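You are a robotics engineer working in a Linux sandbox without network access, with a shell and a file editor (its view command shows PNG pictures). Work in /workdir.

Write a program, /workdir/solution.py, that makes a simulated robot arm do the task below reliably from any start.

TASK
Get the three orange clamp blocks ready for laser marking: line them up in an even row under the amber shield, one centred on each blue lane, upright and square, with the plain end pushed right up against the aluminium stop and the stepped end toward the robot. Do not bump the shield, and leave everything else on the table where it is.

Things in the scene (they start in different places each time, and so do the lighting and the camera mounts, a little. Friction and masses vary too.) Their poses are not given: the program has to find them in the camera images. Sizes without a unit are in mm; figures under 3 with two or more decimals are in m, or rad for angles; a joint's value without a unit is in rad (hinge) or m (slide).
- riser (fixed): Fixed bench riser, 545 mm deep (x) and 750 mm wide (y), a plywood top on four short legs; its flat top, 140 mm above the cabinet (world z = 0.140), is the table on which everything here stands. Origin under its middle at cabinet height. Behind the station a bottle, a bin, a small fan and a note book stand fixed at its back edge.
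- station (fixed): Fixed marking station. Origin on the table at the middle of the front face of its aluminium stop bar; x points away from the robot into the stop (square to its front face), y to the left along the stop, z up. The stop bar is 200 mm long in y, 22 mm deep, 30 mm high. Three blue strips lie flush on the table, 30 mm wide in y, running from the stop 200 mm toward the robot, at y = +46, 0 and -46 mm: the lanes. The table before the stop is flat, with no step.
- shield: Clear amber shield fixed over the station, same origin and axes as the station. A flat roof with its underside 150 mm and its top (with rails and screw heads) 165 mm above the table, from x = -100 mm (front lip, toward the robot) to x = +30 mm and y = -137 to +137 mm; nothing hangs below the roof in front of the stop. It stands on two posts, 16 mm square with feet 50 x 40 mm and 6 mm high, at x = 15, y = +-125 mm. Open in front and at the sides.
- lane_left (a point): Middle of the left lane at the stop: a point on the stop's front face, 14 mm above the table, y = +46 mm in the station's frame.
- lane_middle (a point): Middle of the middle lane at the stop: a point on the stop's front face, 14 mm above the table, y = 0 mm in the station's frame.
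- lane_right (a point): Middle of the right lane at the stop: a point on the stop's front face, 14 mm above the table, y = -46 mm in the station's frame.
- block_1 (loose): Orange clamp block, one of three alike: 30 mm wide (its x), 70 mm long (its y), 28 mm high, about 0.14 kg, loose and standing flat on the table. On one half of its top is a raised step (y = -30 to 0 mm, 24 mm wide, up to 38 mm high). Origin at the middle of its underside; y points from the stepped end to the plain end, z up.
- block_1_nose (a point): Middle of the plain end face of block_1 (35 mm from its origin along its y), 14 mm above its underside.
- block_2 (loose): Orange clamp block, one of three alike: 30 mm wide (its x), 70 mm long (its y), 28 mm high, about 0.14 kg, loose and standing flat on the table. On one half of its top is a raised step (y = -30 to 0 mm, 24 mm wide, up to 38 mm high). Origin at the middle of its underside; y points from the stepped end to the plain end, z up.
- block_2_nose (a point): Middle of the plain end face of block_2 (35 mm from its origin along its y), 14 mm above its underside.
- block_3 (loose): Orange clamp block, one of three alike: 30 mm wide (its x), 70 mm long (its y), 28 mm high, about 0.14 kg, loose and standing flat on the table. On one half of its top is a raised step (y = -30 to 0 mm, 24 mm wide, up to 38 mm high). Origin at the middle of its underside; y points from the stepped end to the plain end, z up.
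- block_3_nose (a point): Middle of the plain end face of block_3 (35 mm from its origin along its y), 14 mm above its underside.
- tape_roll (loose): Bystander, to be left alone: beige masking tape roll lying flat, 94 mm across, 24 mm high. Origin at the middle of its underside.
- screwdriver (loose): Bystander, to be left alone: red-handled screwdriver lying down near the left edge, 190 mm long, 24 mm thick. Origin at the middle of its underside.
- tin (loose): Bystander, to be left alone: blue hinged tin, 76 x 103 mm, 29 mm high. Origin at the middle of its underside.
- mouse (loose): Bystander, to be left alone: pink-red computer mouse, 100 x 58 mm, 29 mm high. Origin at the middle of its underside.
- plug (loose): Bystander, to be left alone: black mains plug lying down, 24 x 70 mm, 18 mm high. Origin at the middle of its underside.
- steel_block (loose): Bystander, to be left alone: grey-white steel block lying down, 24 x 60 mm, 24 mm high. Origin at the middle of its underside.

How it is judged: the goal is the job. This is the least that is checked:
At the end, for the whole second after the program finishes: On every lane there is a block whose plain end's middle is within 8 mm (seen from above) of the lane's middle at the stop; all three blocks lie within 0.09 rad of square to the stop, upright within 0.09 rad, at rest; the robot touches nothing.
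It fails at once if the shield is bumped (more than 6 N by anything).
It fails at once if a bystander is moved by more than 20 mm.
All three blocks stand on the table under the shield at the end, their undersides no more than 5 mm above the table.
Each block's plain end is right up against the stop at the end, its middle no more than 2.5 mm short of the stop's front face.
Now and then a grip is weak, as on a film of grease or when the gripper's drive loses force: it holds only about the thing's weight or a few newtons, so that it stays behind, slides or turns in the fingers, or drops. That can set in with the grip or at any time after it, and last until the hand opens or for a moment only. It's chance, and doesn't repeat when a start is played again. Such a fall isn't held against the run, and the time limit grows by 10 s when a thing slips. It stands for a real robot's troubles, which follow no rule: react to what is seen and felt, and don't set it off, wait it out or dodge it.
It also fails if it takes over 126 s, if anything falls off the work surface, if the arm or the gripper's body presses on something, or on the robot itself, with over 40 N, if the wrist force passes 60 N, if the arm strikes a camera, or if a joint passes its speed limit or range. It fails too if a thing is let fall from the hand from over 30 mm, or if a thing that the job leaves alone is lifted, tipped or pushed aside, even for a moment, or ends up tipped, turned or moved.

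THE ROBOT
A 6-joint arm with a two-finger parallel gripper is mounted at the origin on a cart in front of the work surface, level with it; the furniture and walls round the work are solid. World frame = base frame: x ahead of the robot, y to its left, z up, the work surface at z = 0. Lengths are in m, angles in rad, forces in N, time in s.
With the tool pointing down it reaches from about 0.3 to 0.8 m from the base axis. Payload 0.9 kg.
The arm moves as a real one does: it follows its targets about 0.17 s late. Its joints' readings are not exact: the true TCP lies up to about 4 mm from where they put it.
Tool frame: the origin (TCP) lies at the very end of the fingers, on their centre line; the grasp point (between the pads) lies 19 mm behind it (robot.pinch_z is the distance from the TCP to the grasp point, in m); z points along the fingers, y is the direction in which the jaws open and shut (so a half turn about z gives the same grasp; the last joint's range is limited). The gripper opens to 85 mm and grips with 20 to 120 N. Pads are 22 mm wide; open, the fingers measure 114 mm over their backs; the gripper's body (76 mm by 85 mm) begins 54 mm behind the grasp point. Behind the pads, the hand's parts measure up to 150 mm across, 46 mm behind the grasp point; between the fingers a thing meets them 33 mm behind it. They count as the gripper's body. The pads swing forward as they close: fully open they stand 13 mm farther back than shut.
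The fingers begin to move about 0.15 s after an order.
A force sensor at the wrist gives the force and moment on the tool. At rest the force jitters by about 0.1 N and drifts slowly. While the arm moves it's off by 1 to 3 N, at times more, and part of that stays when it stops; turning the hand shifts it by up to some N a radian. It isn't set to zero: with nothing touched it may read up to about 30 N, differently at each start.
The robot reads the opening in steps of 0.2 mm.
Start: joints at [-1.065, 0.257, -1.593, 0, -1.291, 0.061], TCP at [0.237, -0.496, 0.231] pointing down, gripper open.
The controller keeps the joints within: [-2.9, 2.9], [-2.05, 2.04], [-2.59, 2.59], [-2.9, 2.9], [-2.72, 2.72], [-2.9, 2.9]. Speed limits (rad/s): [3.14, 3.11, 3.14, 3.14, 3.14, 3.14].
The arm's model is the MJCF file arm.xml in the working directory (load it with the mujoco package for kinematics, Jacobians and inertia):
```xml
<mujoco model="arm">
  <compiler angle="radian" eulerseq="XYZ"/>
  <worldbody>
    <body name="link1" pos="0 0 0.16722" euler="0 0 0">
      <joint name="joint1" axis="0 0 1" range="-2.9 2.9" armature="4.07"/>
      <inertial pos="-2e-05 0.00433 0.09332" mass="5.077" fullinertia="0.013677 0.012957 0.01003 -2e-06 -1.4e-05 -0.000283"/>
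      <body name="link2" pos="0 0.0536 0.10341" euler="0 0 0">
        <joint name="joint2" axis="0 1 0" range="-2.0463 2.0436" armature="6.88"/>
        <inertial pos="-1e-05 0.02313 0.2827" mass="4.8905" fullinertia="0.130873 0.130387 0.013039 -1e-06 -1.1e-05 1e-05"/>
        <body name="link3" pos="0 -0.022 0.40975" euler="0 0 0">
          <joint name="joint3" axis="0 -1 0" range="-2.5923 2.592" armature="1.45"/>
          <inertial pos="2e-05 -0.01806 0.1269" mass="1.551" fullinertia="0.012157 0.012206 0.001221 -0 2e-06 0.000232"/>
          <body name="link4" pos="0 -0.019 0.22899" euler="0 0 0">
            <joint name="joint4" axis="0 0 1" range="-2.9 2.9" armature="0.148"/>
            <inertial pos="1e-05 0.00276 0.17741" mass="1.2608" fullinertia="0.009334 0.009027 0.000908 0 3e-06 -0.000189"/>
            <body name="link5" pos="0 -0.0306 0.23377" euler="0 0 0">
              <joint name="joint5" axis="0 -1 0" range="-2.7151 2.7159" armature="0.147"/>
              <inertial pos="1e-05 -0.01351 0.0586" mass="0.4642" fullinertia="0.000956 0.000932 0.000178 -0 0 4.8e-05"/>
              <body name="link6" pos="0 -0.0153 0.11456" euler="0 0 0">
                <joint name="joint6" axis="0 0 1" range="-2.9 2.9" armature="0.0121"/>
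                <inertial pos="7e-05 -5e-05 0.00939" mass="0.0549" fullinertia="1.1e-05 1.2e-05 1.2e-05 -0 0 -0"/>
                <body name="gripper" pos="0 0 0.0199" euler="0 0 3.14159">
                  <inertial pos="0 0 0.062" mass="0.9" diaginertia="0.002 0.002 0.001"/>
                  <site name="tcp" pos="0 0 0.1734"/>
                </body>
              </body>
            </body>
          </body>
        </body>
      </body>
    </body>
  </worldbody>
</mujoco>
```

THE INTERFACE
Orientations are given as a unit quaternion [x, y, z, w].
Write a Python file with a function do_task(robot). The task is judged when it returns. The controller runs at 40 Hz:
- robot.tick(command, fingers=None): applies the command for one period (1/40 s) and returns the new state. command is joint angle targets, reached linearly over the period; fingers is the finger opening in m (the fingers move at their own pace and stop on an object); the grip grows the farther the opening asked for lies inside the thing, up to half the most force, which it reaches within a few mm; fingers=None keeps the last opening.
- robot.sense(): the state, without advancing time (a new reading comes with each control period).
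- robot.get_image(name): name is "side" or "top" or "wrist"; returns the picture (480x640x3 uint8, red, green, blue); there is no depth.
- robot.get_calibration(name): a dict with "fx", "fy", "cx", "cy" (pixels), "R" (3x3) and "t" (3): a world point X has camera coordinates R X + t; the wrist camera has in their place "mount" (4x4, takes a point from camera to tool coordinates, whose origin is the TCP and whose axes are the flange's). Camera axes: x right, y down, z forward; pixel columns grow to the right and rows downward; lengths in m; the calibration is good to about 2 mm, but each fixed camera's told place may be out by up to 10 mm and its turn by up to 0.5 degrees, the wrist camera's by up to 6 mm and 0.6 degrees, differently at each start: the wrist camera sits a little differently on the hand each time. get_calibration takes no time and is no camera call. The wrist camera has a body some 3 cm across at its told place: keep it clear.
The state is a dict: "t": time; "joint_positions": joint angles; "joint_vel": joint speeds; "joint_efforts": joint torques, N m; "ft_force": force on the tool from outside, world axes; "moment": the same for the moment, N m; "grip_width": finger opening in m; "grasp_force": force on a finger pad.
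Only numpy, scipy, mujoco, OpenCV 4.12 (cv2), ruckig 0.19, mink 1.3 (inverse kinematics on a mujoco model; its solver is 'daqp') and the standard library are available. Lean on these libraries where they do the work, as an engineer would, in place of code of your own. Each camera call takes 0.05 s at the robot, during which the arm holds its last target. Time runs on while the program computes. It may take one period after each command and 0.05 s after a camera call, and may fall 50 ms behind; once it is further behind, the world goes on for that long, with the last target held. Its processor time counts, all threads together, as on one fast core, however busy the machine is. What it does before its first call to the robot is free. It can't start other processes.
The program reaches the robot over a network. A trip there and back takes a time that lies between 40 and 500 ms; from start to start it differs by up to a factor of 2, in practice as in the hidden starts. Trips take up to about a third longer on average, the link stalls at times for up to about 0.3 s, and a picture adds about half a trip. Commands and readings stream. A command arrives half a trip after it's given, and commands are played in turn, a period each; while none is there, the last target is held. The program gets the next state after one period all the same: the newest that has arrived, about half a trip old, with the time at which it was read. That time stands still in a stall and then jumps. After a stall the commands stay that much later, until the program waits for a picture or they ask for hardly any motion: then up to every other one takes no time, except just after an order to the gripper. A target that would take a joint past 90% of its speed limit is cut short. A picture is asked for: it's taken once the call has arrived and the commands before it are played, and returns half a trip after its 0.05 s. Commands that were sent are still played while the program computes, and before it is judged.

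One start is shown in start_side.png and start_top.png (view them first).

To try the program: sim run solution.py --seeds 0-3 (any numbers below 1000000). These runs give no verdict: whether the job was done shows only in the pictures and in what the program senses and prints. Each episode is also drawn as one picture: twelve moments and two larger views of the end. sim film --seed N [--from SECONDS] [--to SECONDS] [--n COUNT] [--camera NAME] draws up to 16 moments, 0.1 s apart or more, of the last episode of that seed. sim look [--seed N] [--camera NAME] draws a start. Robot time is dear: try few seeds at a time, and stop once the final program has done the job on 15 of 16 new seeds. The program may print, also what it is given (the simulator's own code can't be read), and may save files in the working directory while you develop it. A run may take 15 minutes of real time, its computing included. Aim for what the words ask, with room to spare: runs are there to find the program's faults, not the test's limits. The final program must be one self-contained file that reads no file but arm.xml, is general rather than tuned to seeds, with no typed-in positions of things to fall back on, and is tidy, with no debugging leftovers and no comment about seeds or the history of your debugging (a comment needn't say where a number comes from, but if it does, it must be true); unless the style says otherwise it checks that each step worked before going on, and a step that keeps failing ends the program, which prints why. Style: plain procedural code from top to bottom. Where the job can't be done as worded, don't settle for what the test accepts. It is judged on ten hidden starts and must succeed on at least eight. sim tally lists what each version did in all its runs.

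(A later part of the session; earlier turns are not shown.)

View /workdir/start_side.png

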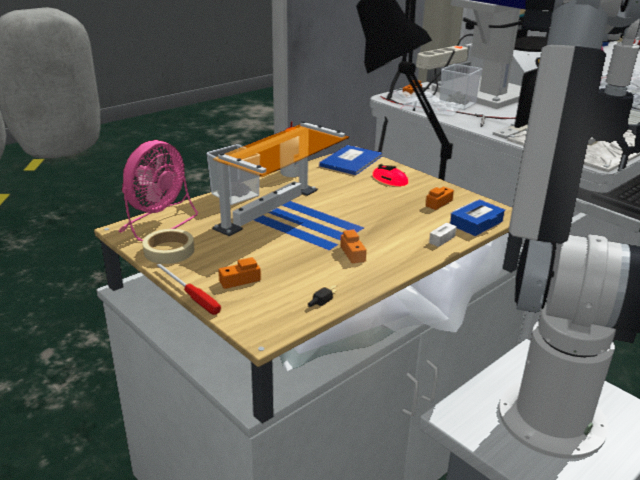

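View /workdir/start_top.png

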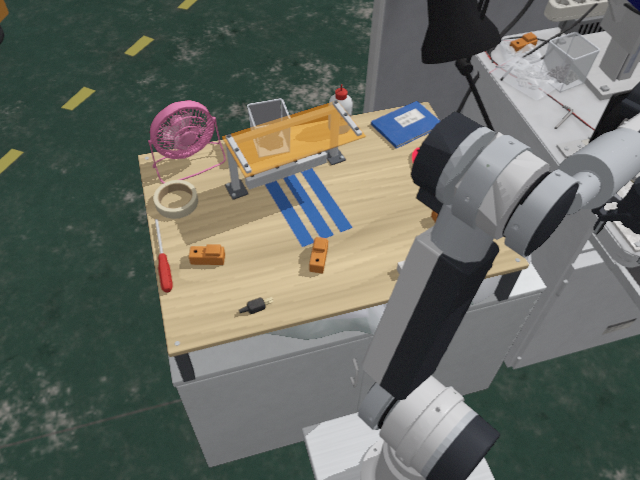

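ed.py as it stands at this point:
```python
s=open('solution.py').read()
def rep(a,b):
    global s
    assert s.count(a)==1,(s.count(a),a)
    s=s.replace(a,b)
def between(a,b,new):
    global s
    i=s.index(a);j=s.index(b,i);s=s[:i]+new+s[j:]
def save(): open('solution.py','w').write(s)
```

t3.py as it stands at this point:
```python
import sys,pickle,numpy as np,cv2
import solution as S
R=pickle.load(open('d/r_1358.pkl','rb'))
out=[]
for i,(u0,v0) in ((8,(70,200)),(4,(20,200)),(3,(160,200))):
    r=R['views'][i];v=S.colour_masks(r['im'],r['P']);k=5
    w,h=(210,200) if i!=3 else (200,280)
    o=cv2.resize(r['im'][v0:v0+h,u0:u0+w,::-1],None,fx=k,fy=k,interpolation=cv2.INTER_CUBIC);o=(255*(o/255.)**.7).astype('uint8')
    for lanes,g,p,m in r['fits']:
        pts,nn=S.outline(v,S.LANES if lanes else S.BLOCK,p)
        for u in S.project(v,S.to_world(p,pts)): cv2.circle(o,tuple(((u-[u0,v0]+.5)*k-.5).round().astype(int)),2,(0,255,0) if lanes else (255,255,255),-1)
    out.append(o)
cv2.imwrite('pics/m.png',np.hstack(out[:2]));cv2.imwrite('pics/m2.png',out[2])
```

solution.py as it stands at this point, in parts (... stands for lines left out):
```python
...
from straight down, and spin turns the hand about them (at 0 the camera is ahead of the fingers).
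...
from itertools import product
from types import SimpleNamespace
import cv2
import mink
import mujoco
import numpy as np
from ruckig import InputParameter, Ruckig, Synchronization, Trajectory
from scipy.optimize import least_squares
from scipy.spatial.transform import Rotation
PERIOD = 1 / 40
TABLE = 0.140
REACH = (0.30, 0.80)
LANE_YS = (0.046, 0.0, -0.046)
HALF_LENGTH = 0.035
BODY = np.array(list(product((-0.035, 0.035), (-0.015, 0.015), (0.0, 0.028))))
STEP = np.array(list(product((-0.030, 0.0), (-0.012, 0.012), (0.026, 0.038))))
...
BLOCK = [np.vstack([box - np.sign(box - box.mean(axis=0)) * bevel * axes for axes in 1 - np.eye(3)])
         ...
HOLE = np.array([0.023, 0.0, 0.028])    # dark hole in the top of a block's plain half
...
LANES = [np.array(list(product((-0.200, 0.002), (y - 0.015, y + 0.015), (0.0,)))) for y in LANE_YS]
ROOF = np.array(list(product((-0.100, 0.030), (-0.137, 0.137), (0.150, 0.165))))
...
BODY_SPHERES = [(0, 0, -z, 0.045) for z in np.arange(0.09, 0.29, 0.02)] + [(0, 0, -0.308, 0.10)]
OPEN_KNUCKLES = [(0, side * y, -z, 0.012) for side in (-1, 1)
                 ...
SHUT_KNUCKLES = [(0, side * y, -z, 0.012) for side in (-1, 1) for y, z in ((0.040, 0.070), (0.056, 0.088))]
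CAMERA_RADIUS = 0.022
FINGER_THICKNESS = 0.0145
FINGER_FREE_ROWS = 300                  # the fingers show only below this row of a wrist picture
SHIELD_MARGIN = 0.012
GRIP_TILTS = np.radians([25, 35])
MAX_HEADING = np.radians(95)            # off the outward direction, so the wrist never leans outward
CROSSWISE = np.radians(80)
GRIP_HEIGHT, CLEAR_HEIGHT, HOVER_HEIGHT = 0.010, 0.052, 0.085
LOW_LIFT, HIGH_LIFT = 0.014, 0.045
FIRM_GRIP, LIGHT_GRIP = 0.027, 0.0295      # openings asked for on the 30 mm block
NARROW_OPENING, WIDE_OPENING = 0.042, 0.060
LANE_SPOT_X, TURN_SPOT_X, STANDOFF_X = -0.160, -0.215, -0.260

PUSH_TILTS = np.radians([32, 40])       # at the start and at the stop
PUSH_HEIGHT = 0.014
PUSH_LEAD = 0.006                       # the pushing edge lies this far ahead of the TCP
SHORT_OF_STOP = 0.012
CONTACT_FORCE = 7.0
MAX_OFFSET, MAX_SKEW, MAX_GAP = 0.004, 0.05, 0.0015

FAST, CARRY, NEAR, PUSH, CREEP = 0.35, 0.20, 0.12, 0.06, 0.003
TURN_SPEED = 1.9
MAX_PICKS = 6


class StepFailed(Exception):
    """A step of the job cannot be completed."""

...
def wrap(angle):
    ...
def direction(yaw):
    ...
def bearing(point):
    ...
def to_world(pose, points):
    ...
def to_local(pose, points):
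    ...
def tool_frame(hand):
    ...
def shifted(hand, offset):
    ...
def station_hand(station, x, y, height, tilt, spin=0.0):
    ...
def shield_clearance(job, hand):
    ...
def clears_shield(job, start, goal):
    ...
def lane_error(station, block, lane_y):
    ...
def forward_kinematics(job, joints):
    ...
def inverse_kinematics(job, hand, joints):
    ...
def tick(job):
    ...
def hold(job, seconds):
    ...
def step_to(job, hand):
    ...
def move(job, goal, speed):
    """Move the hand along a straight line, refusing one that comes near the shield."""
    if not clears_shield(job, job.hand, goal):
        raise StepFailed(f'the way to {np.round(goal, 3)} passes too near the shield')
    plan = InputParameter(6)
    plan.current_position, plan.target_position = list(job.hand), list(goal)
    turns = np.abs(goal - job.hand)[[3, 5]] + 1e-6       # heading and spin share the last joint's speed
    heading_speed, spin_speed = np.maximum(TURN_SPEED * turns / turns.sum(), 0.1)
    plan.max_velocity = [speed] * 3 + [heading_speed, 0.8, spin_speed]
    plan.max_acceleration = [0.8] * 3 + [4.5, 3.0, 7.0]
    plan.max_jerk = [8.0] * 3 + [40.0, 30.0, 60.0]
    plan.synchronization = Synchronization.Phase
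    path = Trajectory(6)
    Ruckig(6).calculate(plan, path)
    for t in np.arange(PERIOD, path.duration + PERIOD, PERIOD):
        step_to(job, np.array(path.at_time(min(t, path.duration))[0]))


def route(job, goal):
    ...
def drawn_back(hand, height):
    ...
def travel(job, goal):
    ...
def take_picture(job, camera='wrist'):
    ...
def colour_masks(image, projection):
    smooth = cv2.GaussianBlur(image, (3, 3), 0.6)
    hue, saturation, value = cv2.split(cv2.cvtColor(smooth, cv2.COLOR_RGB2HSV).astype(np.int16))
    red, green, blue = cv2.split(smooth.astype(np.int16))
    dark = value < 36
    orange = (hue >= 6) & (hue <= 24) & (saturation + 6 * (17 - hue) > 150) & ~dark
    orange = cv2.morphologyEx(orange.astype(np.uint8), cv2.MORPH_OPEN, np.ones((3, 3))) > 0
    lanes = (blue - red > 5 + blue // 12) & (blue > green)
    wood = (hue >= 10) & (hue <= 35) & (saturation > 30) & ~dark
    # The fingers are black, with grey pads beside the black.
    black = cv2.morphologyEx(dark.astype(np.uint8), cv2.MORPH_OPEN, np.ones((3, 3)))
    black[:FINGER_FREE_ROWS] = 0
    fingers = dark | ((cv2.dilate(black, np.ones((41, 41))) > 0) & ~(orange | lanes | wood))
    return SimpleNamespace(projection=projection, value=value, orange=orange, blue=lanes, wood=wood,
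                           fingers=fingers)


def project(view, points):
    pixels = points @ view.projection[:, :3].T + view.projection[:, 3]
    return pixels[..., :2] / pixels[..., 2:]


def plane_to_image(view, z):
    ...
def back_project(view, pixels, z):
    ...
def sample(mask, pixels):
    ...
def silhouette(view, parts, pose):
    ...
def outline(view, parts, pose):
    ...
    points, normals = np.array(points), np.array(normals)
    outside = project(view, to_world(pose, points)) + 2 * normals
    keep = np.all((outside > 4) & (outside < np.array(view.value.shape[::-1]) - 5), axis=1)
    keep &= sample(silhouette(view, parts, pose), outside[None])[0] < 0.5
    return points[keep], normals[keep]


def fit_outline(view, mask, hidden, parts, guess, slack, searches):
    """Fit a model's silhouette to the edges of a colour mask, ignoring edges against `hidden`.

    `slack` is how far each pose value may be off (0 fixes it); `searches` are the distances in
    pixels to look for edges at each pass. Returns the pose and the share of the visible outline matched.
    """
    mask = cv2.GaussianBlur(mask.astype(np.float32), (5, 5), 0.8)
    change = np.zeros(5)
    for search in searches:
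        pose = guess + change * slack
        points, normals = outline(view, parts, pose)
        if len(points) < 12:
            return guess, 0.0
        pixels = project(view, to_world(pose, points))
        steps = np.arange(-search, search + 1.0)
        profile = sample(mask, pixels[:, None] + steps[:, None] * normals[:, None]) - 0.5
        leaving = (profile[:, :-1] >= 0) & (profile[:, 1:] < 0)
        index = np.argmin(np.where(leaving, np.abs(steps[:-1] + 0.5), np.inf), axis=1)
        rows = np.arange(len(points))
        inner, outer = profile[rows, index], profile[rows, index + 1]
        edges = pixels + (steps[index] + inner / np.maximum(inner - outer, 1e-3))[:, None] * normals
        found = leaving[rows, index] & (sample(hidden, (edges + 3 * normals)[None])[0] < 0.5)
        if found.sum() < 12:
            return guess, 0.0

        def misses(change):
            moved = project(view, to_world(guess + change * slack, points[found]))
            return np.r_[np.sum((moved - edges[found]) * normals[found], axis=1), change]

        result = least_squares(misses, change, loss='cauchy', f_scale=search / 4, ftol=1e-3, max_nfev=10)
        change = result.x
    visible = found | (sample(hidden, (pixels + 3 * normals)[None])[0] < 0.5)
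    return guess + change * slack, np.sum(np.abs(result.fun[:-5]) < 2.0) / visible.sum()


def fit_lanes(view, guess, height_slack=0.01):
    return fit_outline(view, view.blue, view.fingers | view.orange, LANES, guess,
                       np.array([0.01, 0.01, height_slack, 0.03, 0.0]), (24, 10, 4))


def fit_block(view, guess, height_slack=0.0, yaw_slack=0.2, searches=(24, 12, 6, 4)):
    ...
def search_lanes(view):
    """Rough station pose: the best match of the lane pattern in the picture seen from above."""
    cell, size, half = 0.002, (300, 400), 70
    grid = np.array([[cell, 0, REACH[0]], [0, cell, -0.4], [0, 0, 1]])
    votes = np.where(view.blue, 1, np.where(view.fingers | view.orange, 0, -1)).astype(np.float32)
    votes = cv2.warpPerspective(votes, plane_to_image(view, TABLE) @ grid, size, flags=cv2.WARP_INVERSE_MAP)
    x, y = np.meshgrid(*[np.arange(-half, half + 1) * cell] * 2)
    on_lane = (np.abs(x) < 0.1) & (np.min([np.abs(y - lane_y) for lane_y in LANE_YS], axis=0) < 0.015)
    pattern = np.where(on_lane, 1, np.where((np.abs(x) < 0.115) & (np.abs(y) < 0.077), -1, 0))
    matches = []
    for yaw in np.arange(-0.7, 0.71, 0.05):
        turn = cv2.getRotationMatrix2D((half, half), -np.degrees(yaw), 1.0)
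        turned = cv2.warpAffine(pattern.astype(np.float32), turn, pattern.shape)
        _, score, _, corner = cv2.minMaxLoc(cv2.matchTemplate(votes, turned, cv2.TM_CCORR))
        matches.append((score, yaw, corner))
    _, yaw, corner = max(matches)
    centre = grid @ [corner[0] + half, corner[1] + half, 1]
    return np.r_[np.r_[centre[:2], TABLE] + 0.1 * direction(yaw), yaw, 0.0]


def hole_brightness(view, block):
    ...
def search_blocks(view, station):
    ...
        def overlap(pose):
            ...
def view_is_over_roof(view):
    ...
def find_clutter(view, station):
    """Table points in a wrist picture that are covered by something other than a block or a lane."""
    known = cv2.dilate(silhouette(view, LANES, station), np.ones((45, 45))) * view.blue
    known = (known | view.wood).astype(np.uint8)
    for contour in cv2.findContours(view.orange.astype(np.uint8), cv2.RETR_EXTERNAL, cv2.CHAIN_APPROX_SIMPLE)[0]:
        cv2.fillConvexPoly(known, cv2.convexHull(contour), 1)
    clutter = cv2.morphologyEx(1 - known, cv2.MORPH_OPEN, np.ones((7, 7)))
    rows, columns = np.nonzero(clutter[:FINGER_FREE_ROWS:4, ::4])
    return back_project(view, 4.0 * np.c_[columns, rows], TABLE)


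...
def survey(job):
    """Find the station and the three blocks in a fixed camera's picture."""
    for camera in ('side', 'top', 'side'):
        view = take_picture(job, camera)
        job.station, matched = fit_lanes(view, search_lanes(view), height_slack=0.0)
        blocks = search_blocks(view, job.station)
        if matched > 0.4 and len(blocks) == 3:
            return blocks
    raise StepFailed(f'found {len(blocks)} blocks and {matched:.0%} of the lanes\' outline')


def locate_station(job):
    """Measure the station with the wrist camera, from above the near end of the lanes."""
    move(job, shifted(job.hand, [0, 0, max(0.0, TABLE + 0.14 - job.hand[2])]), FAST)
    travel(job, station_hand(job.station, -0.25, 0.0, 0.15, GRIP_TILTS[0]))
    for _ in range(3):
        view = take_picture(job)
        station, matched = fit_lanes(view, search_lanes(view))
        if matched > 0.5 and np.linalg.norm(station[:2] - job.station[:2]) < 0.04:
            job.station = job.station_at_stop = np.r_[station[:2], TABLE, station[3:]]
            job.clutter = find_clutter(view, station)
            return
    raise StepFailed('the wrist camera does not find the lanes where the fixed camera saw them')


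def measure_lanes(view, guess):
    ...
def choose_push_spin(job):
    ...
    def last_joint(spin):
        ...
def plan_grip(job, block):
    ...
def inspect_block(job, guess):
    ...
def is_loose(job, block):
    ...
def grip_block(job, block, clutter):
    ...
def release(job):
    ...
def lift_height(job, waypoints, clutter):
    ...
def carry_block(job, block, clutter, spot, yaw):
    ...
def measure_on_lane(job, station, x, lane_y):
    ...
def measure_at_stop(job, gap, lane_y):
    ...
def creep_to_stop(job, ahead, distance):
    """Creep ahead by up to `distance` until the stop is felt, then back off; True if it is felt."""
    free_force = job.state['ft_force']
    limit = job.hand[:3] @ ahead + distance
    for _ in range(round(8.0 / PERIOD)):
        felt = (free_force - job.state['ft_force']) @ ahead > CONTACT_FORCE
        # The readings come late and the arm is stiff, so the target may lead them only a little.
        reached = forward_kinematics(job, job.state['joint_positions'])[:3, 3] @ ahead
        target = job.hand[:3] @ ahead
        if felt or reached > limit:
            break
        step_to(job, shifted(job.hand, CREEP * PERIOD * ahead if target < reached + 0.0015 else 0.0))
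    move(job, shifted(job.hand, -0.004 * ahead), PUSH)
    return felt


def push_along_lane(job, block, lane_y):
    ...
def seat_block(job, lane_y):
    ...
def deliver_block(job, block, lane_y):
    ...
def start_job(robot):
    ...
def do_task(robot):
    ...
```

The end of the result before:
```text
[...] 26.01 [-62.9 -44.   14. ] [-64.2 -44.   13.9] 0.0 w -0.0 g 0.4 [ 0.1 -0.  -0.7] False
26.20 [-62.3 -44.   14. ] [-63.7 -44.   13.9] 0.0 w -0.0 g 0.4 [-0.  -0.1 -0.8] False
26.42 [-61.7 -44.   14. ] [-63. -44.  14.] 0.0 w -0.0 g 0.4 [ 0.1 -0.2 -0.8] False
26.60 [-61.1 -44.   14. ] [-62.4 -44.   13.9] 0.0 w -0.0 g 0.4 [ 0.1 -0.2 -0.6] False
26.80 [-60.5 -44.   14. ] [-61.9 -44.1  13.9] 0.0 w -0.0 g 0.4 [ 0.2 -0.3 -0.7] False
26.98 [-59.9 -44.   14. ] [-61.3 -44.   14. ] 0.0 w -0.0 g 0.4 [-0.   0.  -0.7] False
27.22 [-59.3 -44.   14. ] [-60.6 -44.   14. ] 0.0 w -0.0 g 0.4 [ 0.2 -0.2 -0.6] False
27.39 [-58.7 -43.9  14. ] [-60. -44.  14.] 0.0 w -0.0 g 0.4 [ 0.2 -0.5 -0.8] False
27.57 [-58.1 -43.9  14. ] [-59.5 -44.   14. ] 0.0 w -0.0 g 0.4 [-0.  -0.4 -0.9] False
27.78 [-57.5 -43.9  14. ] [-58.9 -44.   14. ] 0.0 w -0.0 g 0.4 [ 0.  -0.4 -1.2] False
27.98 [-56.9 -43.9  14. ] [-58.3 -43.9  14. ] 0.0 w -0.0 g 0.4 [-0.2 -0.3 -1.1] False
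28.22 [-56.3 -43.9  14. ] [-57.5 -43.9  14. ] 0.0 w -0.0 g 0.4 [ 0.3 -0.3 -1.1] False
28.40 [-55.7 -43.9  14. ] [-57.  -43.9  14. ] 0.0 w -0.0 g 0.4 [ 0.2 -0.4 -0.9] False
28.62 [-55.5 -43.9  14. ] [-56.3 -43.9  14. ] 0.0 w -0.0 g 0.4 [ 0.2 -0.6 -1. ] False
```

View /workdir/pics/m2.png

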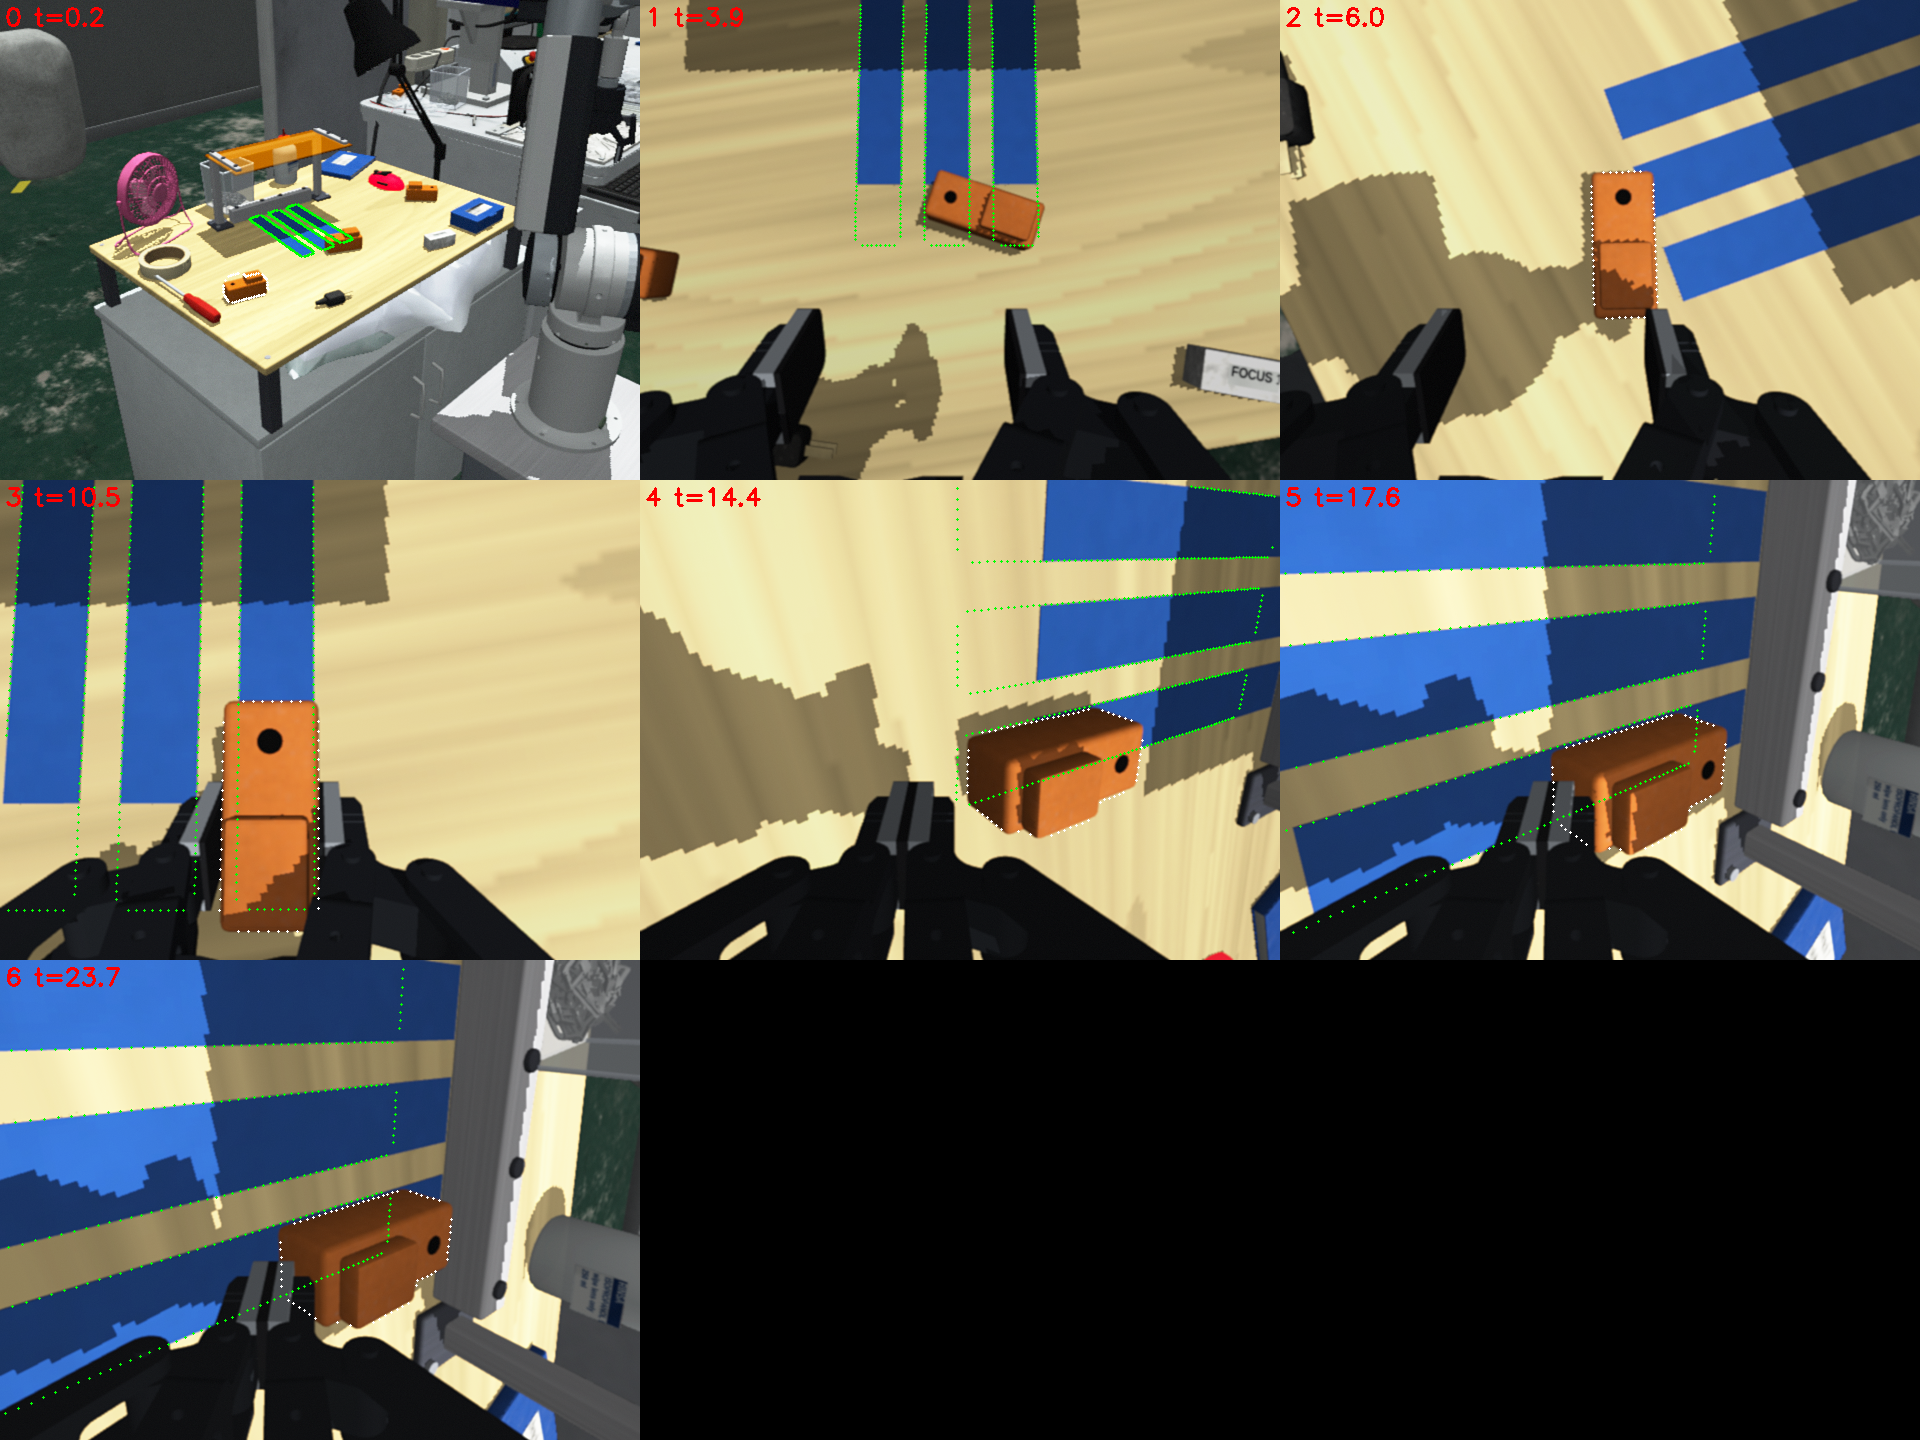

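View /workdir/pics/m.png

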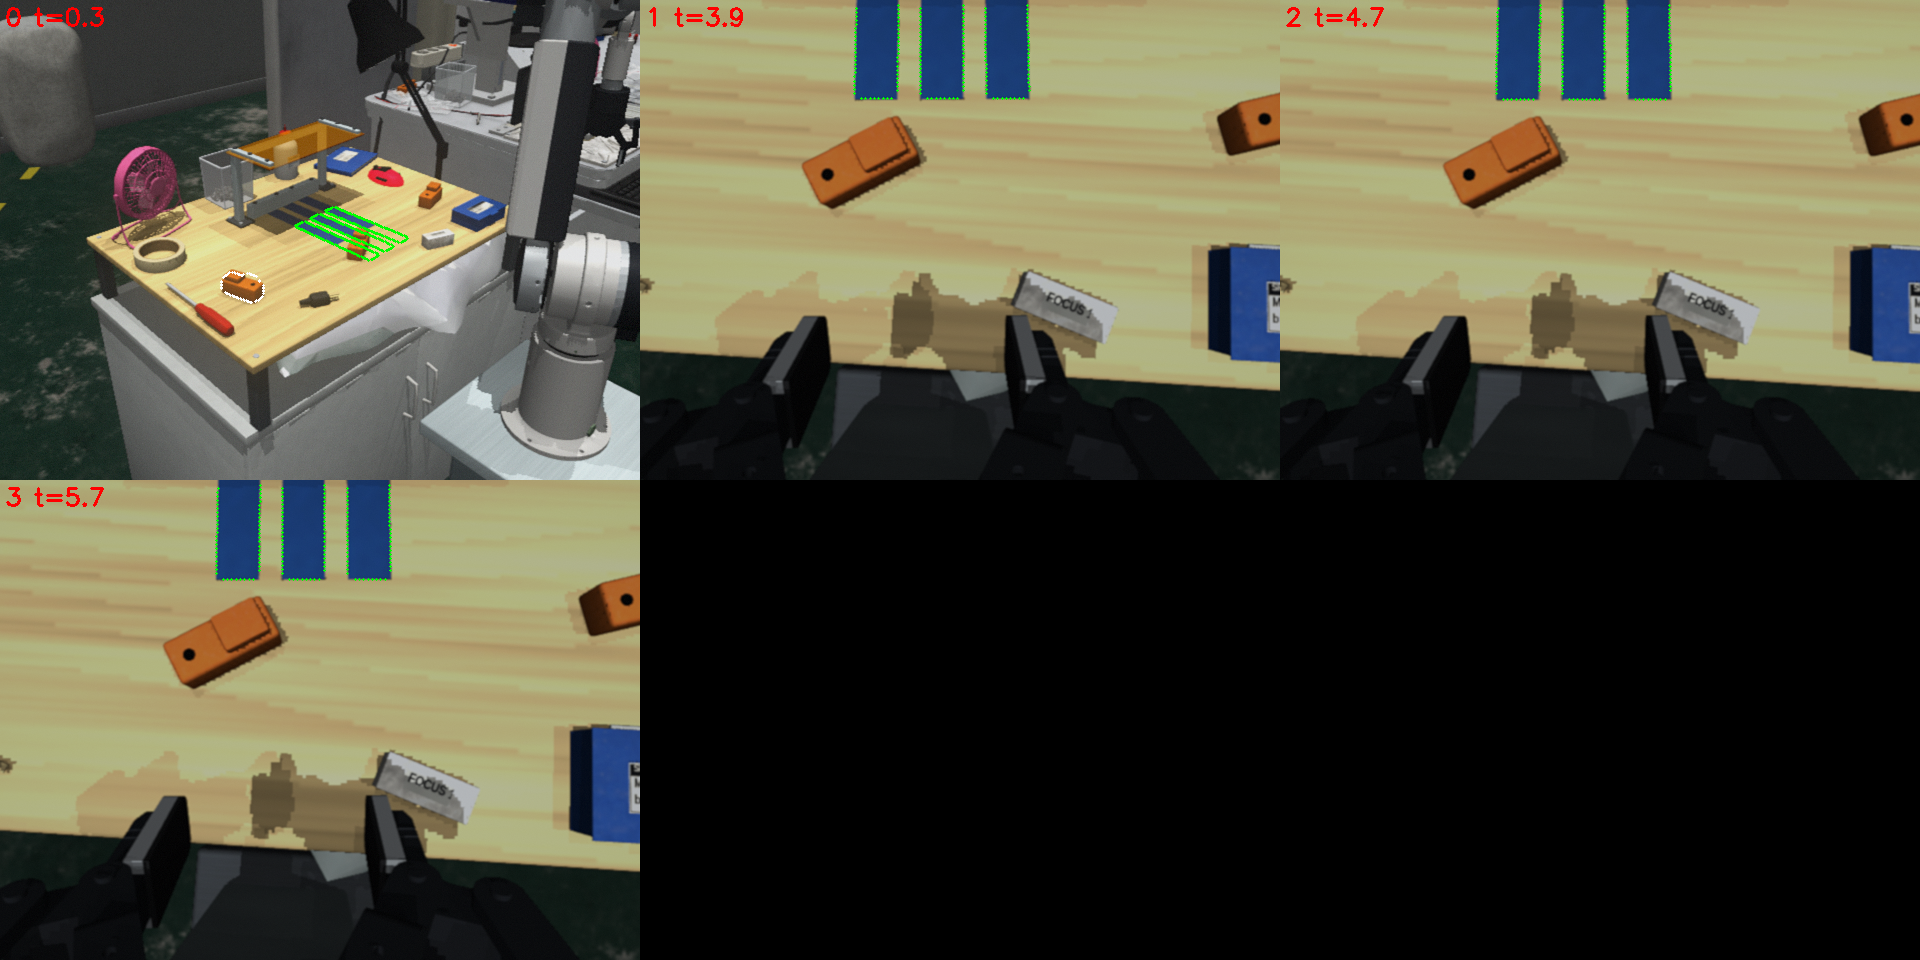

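```bash
cd /workdir; python - <<'E'
import pickle,numpy as np,cv2
R=pickle.load(open('d/r_5736.pkl','rb'))
q=np.array([t[1] for t in R['ticks']]);v=np.abs(np.diff(q,axis=0))*40
for i in np.argsort(-v.max(1))[:40:5]: print(R['ticks'][i][3]['t'],v[i].round(2),R['ticks'][i][0].round(2))
v=np.abs([t[3]['joint_vel'] for t in R['ticks']]);i=v.max(1).argmax();print(R['ticks'][i][3]['t'],v[i])
out=[]
for s in (8,10,22,21,25,4):
    im=cv2.imread(f'pics/look_{s}.png')[170:270,210:390].astype(float)
    c=np.log((im[...,0]+4)/(im[...,2]+4));g=np.clip((c+.8)/1.6*255,0,255).astype('uint8')
    out.append(np.vstack([cv2.resize(im.astype('uint8'),None,fx=3.5,fy=3.5),cv2.resize(cv2.applyColorMap(g,cv2.COLORMAP_JET),None,fx=3.5,fy=3.5)]))
    if s==22: print(im[38,60:100:2].astype(int).tolist(),c[38,60:100:2].round(2))
cv2.imwrite('pics/m.png',np.vstack([np.hstack(out[:3]),np.hstack(out[3:])]))
E
```

View /workdir/pics/m.png

```text
32.5833 [0.82 0.11 0.21 1.73 0.11 3.76] [ 0.46  0.08  0.21  0.27  0.44 -0.  ]
32.5833 [0.78 0.03 0.09 1.65 0.18 3.67] [ 0.46  0.08  0.21  0.13  0.44 -0.  ]
32.5 [0.8  0.33 0.37 1.45 0.55 3.48] [ 0.47  0.08  0.21  0.51  0.44 -0.  ]
32.8583 [0.66 0.26 0.14 1.21 0.59 3.2 ] [ 0.46  0.09  0.21 -0.11  0.44 -0.  ]
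32.4 [0.65 0.5  0.48 0.93 0.8  2.92] [ 0.47  0.07  0.2   0.75  0.44 -0.  ]
27.7333 [0.9  0.32 0.39 0.75 0.96 2.78] [ 0.46  0.19  0.16  1.    0.44 -0.  ]
27.6833 [0.89 0.21 0.29 0.87 0.81 2.67] [ 0.46  0.2   0.16  0.93  0.44 -0.  ]
27.8667 [0.75 0.52 0.58 0.28 1.14 2.55] [ 0.46  0.16  0.16  1.22  0.44 -0.  ]
33.625 [0.52875069 0.43193143 0.37482487 0.71044444 0.81091834 2.70847153]
[[78, 85, 83], [77, 81, 83], [78, 83, 79], [74, 83, 80], [61, 77, 83], [57, 83, 96], [56, 86, 102], [61, 81, 95], [60, 65, 67], [57, 52, 49], [56, 47, 46], [55, 49, 47], [57, 48, 47], [55, 45, 46], [56, 51, 49], [57, 49, 47], [54, 48, 46], [55, 56, 57], [54, 62, 65], [60, 84, 95]] [-0.06 -0.07 -0.01 -0.07 -0.29 -0.49 -0.57 -0.42 -0.1   0.14  0.18  0.15
  0.18  0.17  0.12  0.18  0.15 -0.03 -0.17 -0.44]
```

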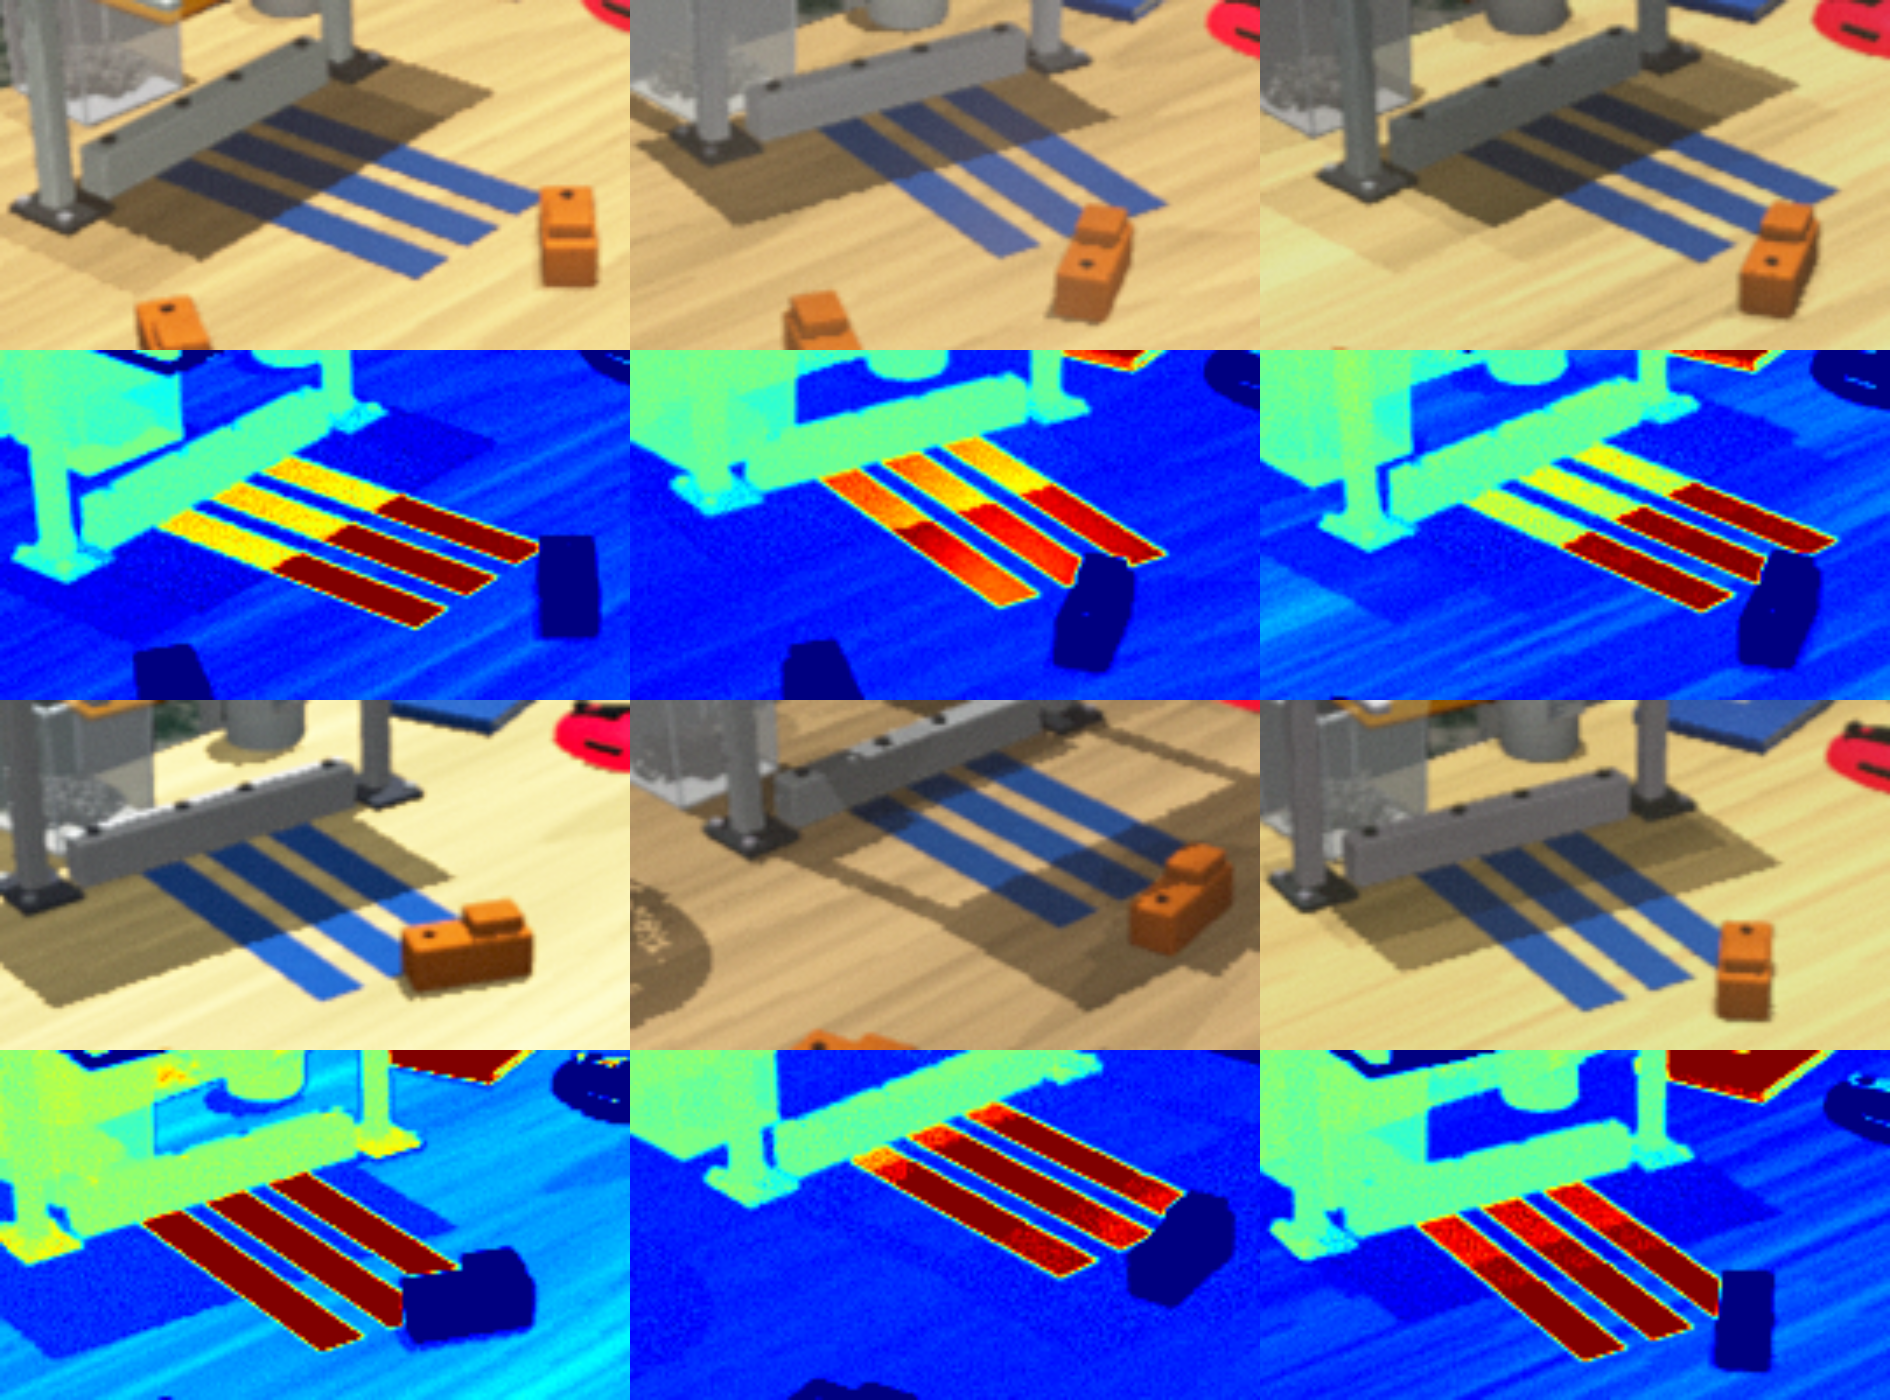

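```bash
cd /workdir; python - <<'E'
from ed import *
between("    turns = np.abs(goal","    plan.max_acceleration","    plan.max_velocity = [speed] * 3 + [1.9, 0.8, 2.2]\n")
between("    for t in np.arange(PERIOD, path","def route",'''    t, pace = 0.0, 1.0
    while t < path.duration:
        t, before = t + pace * PERIOD, job.joints
        step_to(job, np.array(path.at_time(min(t, path.duration))[0]))
        joint_speed = np.abs(job.joints - before).max() / (pace * PERIOD)
        pace = MAX_JOINT_SPEED / max(joint_speed, MAX_JOINT_SPEED)


''')
rep("TURN_SPEED = 1.9","MAX_JOINT_SPEED = 2.3")
rep("0.004, 0.05, 0.0015","0.004, 0.05, 0.0025")
between("    red, green, blue = cv2.split","def project(",'''    red, _, blue = cv2.split(smooth.astype(np.float32))
    # About -0.5 on wood, 0 on grey and above 0.1 on the lanes, in light and in shade.
    blueness = np.clip(np.log((blue + 4) / (red + 4)), -0.4, 0.4)
    dark = value < 36
    orange = (hue >= 6) & (hue <= 24) & (saturation + 6 * (17 - hue) > 150) & ~dark
    orange = cv2.morphologyEx(orange.astype(np.uint8), cv2.MORPH_OPEN, np.ones((3, 3))) > 0
    wood = (hue >= 10) & (hue <= 35) & (saturation > 30) & ~dark & ~orange
    # The fingers are black, with grey pads beside the black.
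    black = cv2.morphologyEx(dark.astype(np.uint8), cv2.MORPH_OPEN, np.ones((3, 3)))
    black[:FINGER_FREE_ROWS] = 0
    fingers = dark | ((cv2.dilate(black, np.ones((41, 41))) > 0) & ~(orange | wood) & (blueness < 0.15))
    return SimpleNamespace(projection=projection, value=value, blueness=blueness, orange=orange, wood=wood,
                           fingers=fingers)


''')
rep("def fit_outline(view, mask, hidden,","def fit_outline(view, colour, hidden,")
rep("to the edges of a colour mask, ignoring","to where a colour falls off, ignoring")
rep("    mask = cv2.GaussianBlur(mask.astype","    colour = cv2.GaussianBlur(colour.astype")
rep('''        profile = sample(mask, pixels[:, None] + steps[:, None] * normals[:, None]) - 0.5
        leaving = (profile[:, :-1] >= 0) & (profile[:, 1:] < 0)
''','''        profile = sample(colour, pixels[:, None] + steps[:, None] * normals[:, None])
        high, low = profile.max(axis=1, keepdims=True), profile.min(axis=1, keepdims=True)
        profile -= (high + low) / 2
        leaving = (profile[:, :-1] >= 0) & (profile[:, 1:] < 0) & (high - low > 0.15)
''')
rep("view, view.blue, view.fingers | view.orange, LANES","view, view.blueness, view.fingers | view.orange, LANES")
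between("    votes = np.where(view.blue","    matches = []",'''    seen = np.dstack([(view.blueness > 0.1) & ~view.fingers, view.wood]).astype(np.float32)
    seen = cv2.warpPerspective(seen, plane_to_image(view, TABLE) @ grid, size, flags=cv2.WARP_INVERSE_MAP)
    x, y = np.meshgrid(*[np.arange(-half, half + 1) * cell] * 2)
    on_lane = (np.abs(x) < 0.1) & (np.min([np.abs(y - lane_y) for lane_y in LANE_YS], axis=0) < 0.015)
    beside = (np.abs(x) < 0.115) & (np.abs(y) < 0.077) & ~on_lane
    # Blue on a lane counts for a match; blue beside a lane and wood on one count against it.
    pattern = np.dstack([1.0 * on_lane - 2.0 * beside, -1.0 * on_lane]).astype(np.float32)
''')
rep("cv2.warpAffine(pattern.astype(np.float32), turn, pattern.shape)","cv2.warpAffine(pattern, turn, on_lane.shape)")
rep("cv2.matchTemplate(votes,","cv2.matchTemplate(seen,")
rep('''    known = cv2.dilate(silhouette(view, LANES, station), np.ones((45, 45))) * view.blue
    known = (known | view.wood).astype(np.uint8)
''','''    known = cv2.dilate(silhouette(view, LANES, station), np.ones((45, 45))) | view.wood
''')
rep("if matched > 0.4 and len(blocks) == 3","if matched > 0.7 and len(blocks) == 3")
rep("if matched > 0.5 and np.linalg.norm(station[:2] - job.station[:2]) < 0.04:","if matched > 0.85 and np.linalg.norm(station[:2] - job.station[:2]) < 0.06:")
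rep("        if felt or reached > limit:","        if felt or reached > limit or shield_clearance(job, job.hand) < SHIELD_MARGIN + 0.001:")
save()
h=open('hook.py').read().replace("not j.waiting","not getattr(j,'waiting',1)");open('hook.py','w').write(h)
E
cat > t4.py <<'E'
import pickle,numpy as np,glob,time,cv2
import solution as S
np.set_printoptions(precision=1,suppress=True,linewidth=160)
for f in sorted(glob.glob('d/r_*.pkl')):
    R=pickle.load(open(f,'rb'));print(f);o=[]
    for i,r in enumerate(R['views']):
        v=S.colour_masks(r['im'],r['P'])
        if i<2:
            t=time.process_time();g=S.search_lanes(v);t=time.process_time()-t;st,m=S.fit_lanes(v,g,.01*i);print('  search',g*1e3,st*1e3,round(m,2),round(t,2),len(S.search_blocks(v,st)))
        else:
            for lanes,g,p,m0 in r['fits']:
                if lanes:
                    st,m=S.fit_lanes(v,g);o.append(np.r_[(st-p)[:4]*1e3,m*100])
    if o: o=np.array(o);print('  refit min',o.min(0),'max',o.max(0))
# other lightings, with the side calibration of one start
P=pickle.load(open('d/r_1358.pkl','rb'))['views'][0]['P']
for s in range(2,27):
    v=S.colour_masks(np.ascontiguousarray(cv2.imread(f'pics/look_{s}.png')[:,:,::-1]),P);st,m=S.fit_lanes(v,S.search_lanes(v),0.);B=S.search_blocks(v,st)
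    print(s,st[[0,1,3]]*1e3,round(m,2),len(B),[(S.to_local(st,b[:3])[:2]*1e3).round().tolist() for b in B])
E
python t4.py
```

```text
d/r_1358.pkl
  search [682.   45.9 140.  200.    0. ] [681.2  44.8 140.  182.3   0. ] 0.99 0.2 3
  search [684.   51.9 140.  200.    0. ] [684.9  50.6 141.5 188.8   0. ] 1.0 0.24 1
  refit min [-0.9 -0.8 -0.1 -0.8 89.6] max [  0.1   0.    0.7   0.8 100. ]
d/r_2913.pkl
  search [ 670.9   31.1  140.  -150.     0. ] [ 669.1   30.6  140.  -156.2    0. ] 0.99 0.21 3
  search [ 696.9   17.1  140.  -150.     0. ] [ 697.4   15.7  145.4 -158.6    0. ] 1.0 0.19 1
  refit min [-7.4  0.  -0.1  0.1 75.8] max [ 0.   1.1  0.3  0.7 92.1]
d/r_5736.pkl
  search [ 687.5   56.   140.  -100.     0. ] [ 686.3   54.3  140.  -120.3    0. ] 0.97 0.23 3
  search [ 683.5   50.   140.  -100.     0. ] [ 683.7   47.3  147.3 -123.1    0. ] 1.0 0.19 2
  refit min [-0.3 -0.1 -0.2 -0.2 87.3] max [  0.1   0.7   0.5   2.7 100. ]
d/r_8992.pkl
  search [675.9 -15.  140.   50.    0. ] [675.6 -12.4 140.   70.6   0. ] 0.96 0.19 3
  search [681.9 -21.  140.   50.    0. ] [684.3 -17.2 140.3  72.7   0. ] 1.0 0.19 1
  refit min [ -0.5   0.2   0.5   1.4 100. ] max [ -0.5   0.2   0.5   1.5 100. ]
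d/r_9956.pkl
  search [ 699.5   32.   140.  -100.     0. ] [695.9  34.8 140.  -82.9   0. ] 0.99 0.19 3
  search [ 699.5   30.   140.  -100.     0. ] [701.2  31.5 142.5 -83.9   0. ] 1.0 0.18 1
  refit min [-6.3 -0.1 -0.1 -0.6 86.2] max [  0.    0.6   0.6   1.  100. ]
2 [ 682.9  -18.1 -166. ] 0.7 3 [[-228.0, -253.0], [-296.0, -0.0], [-296.0, 226.0]]
3 [651.9 -55.7 -47.7] 0.94 3 [[-216.0, -211.0], [-219.0, -1.0], [-232.0, 258.0]]
4 [ 642.6   28.5 -191.7] 0.92 3 [[-197.0, -247.0], [-224.0, -29.0], [-243.0, 178.0]]
5 [678.7   2.7 -93.1] 0.99 3 [[-197.0, -281.0], [-266.0, 5.0], [-279.0, 188.0]]
6 [ 668.4  -43.  -106.8] 0.99 3 [[-228.0, -226.0], [-228.0, -28.0], [-199.0, 248.0]]
7 [ 661.5   39.1 -153.6] 0.99 3 [[-208.0, -301.0], [-223.0, -54.0], [-250.0, 190.0]]
8 [653.9  25.7 118. ] 0.97 3 [[-260.0, -287.0], [-250.0, -10.0], [-162.0, 212.0]]
9 [653.2 -36.1  35.2] 0.99 3 [[-273.0, -182.0], [-264.0, 46.0], [-180.0, 293.0]]
10 [ 665.9  -24.3 -163.7] 0.98 3 [[-196.0, -226.0], [-252.0, 36.0], [-246.0, 201.0]]
11 [ 629.8   -4.7 -221.7] 0.93 3 [[-150.0, -280.0], [-199.0, -21.0], [-259.0, 205.0]]
12 [ 624.5   48.2 -159.3] 0.96 3 [[-193.0, -318.0], [-208.0, -24.0], [-241.0, 153.0]]
13 [692.   37.7 -96.6] 0.68 3 [[-279.0, -303.0], [-279.0, 1.0], [-323.0, 203.0]]
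14 [649.7  -1.  103.3] 0.97 3 [[-240.0, -181.0], [-236.0, 55.0], [-172.0, 264.0]]
15 [ 633.8   51.  -184.4] 0.96 3 [[-161.0, -288.0], [-239.0, -20.0], [-246.0, 150.0]]
16 [703.7 -26.2 -97.4] 0.96 3 [[-222.0, -257.0], [-274.0, 25.0], [-241.0, 211.0]]
17 [ 699.3  -62.2 -102.5] 0.99 3 [[-233.0, -218.0], [-238.0, -25.0], [-276.0, 255.0]]
18 [ 663.6   -0.2 -202.6] 0.99 3 [[-133.0, -279.0], [-221.0, -87.0], [-219.0, 189.0]]
19 [ 652.8   39.  -186.1] 0.94 3 [[-177.0, -299.0], [-239.0, -32.0], [-254.0, 164.0]]
20 [629.9 -17.8 -30.7] 0.96 3 [[-214.0, -273.0], [-220.0, 7.0], [-218.0, 222.0]]
21 [ 709.7   23.1 -135.7] 0.69 3 [[-212.0, -292.0], [-275.0, -21.0], [-295.0, 210.0]]
22 [650.9 -11.3  38.2] 0.96 3 [[-224.0, -217.0], [-244.0, 50.0], [-189.0, 292.0]]
23 [ 669.8   29.8 -178.3] 0.99 3 [[-209.0, -284.0], [-228.0, -43.0], [-238.0, 200.0]]
24 [627.    9.3   7.9] 0.95 3 [[-181.0, -266.0], [-216.0, 44.0], [-205.0, 246.0]]
25 [679.9 -61.5 -75.9] 0.99 3 [[-191.0, -216.0], [-245.0, 10.0], [-270.0, 259.0]]
26 [637.3 -27.6   7.1] 0.97 3 [[-204.0, -202.0], [-234.0, 17.0], [-169.0, 269.0]]
```

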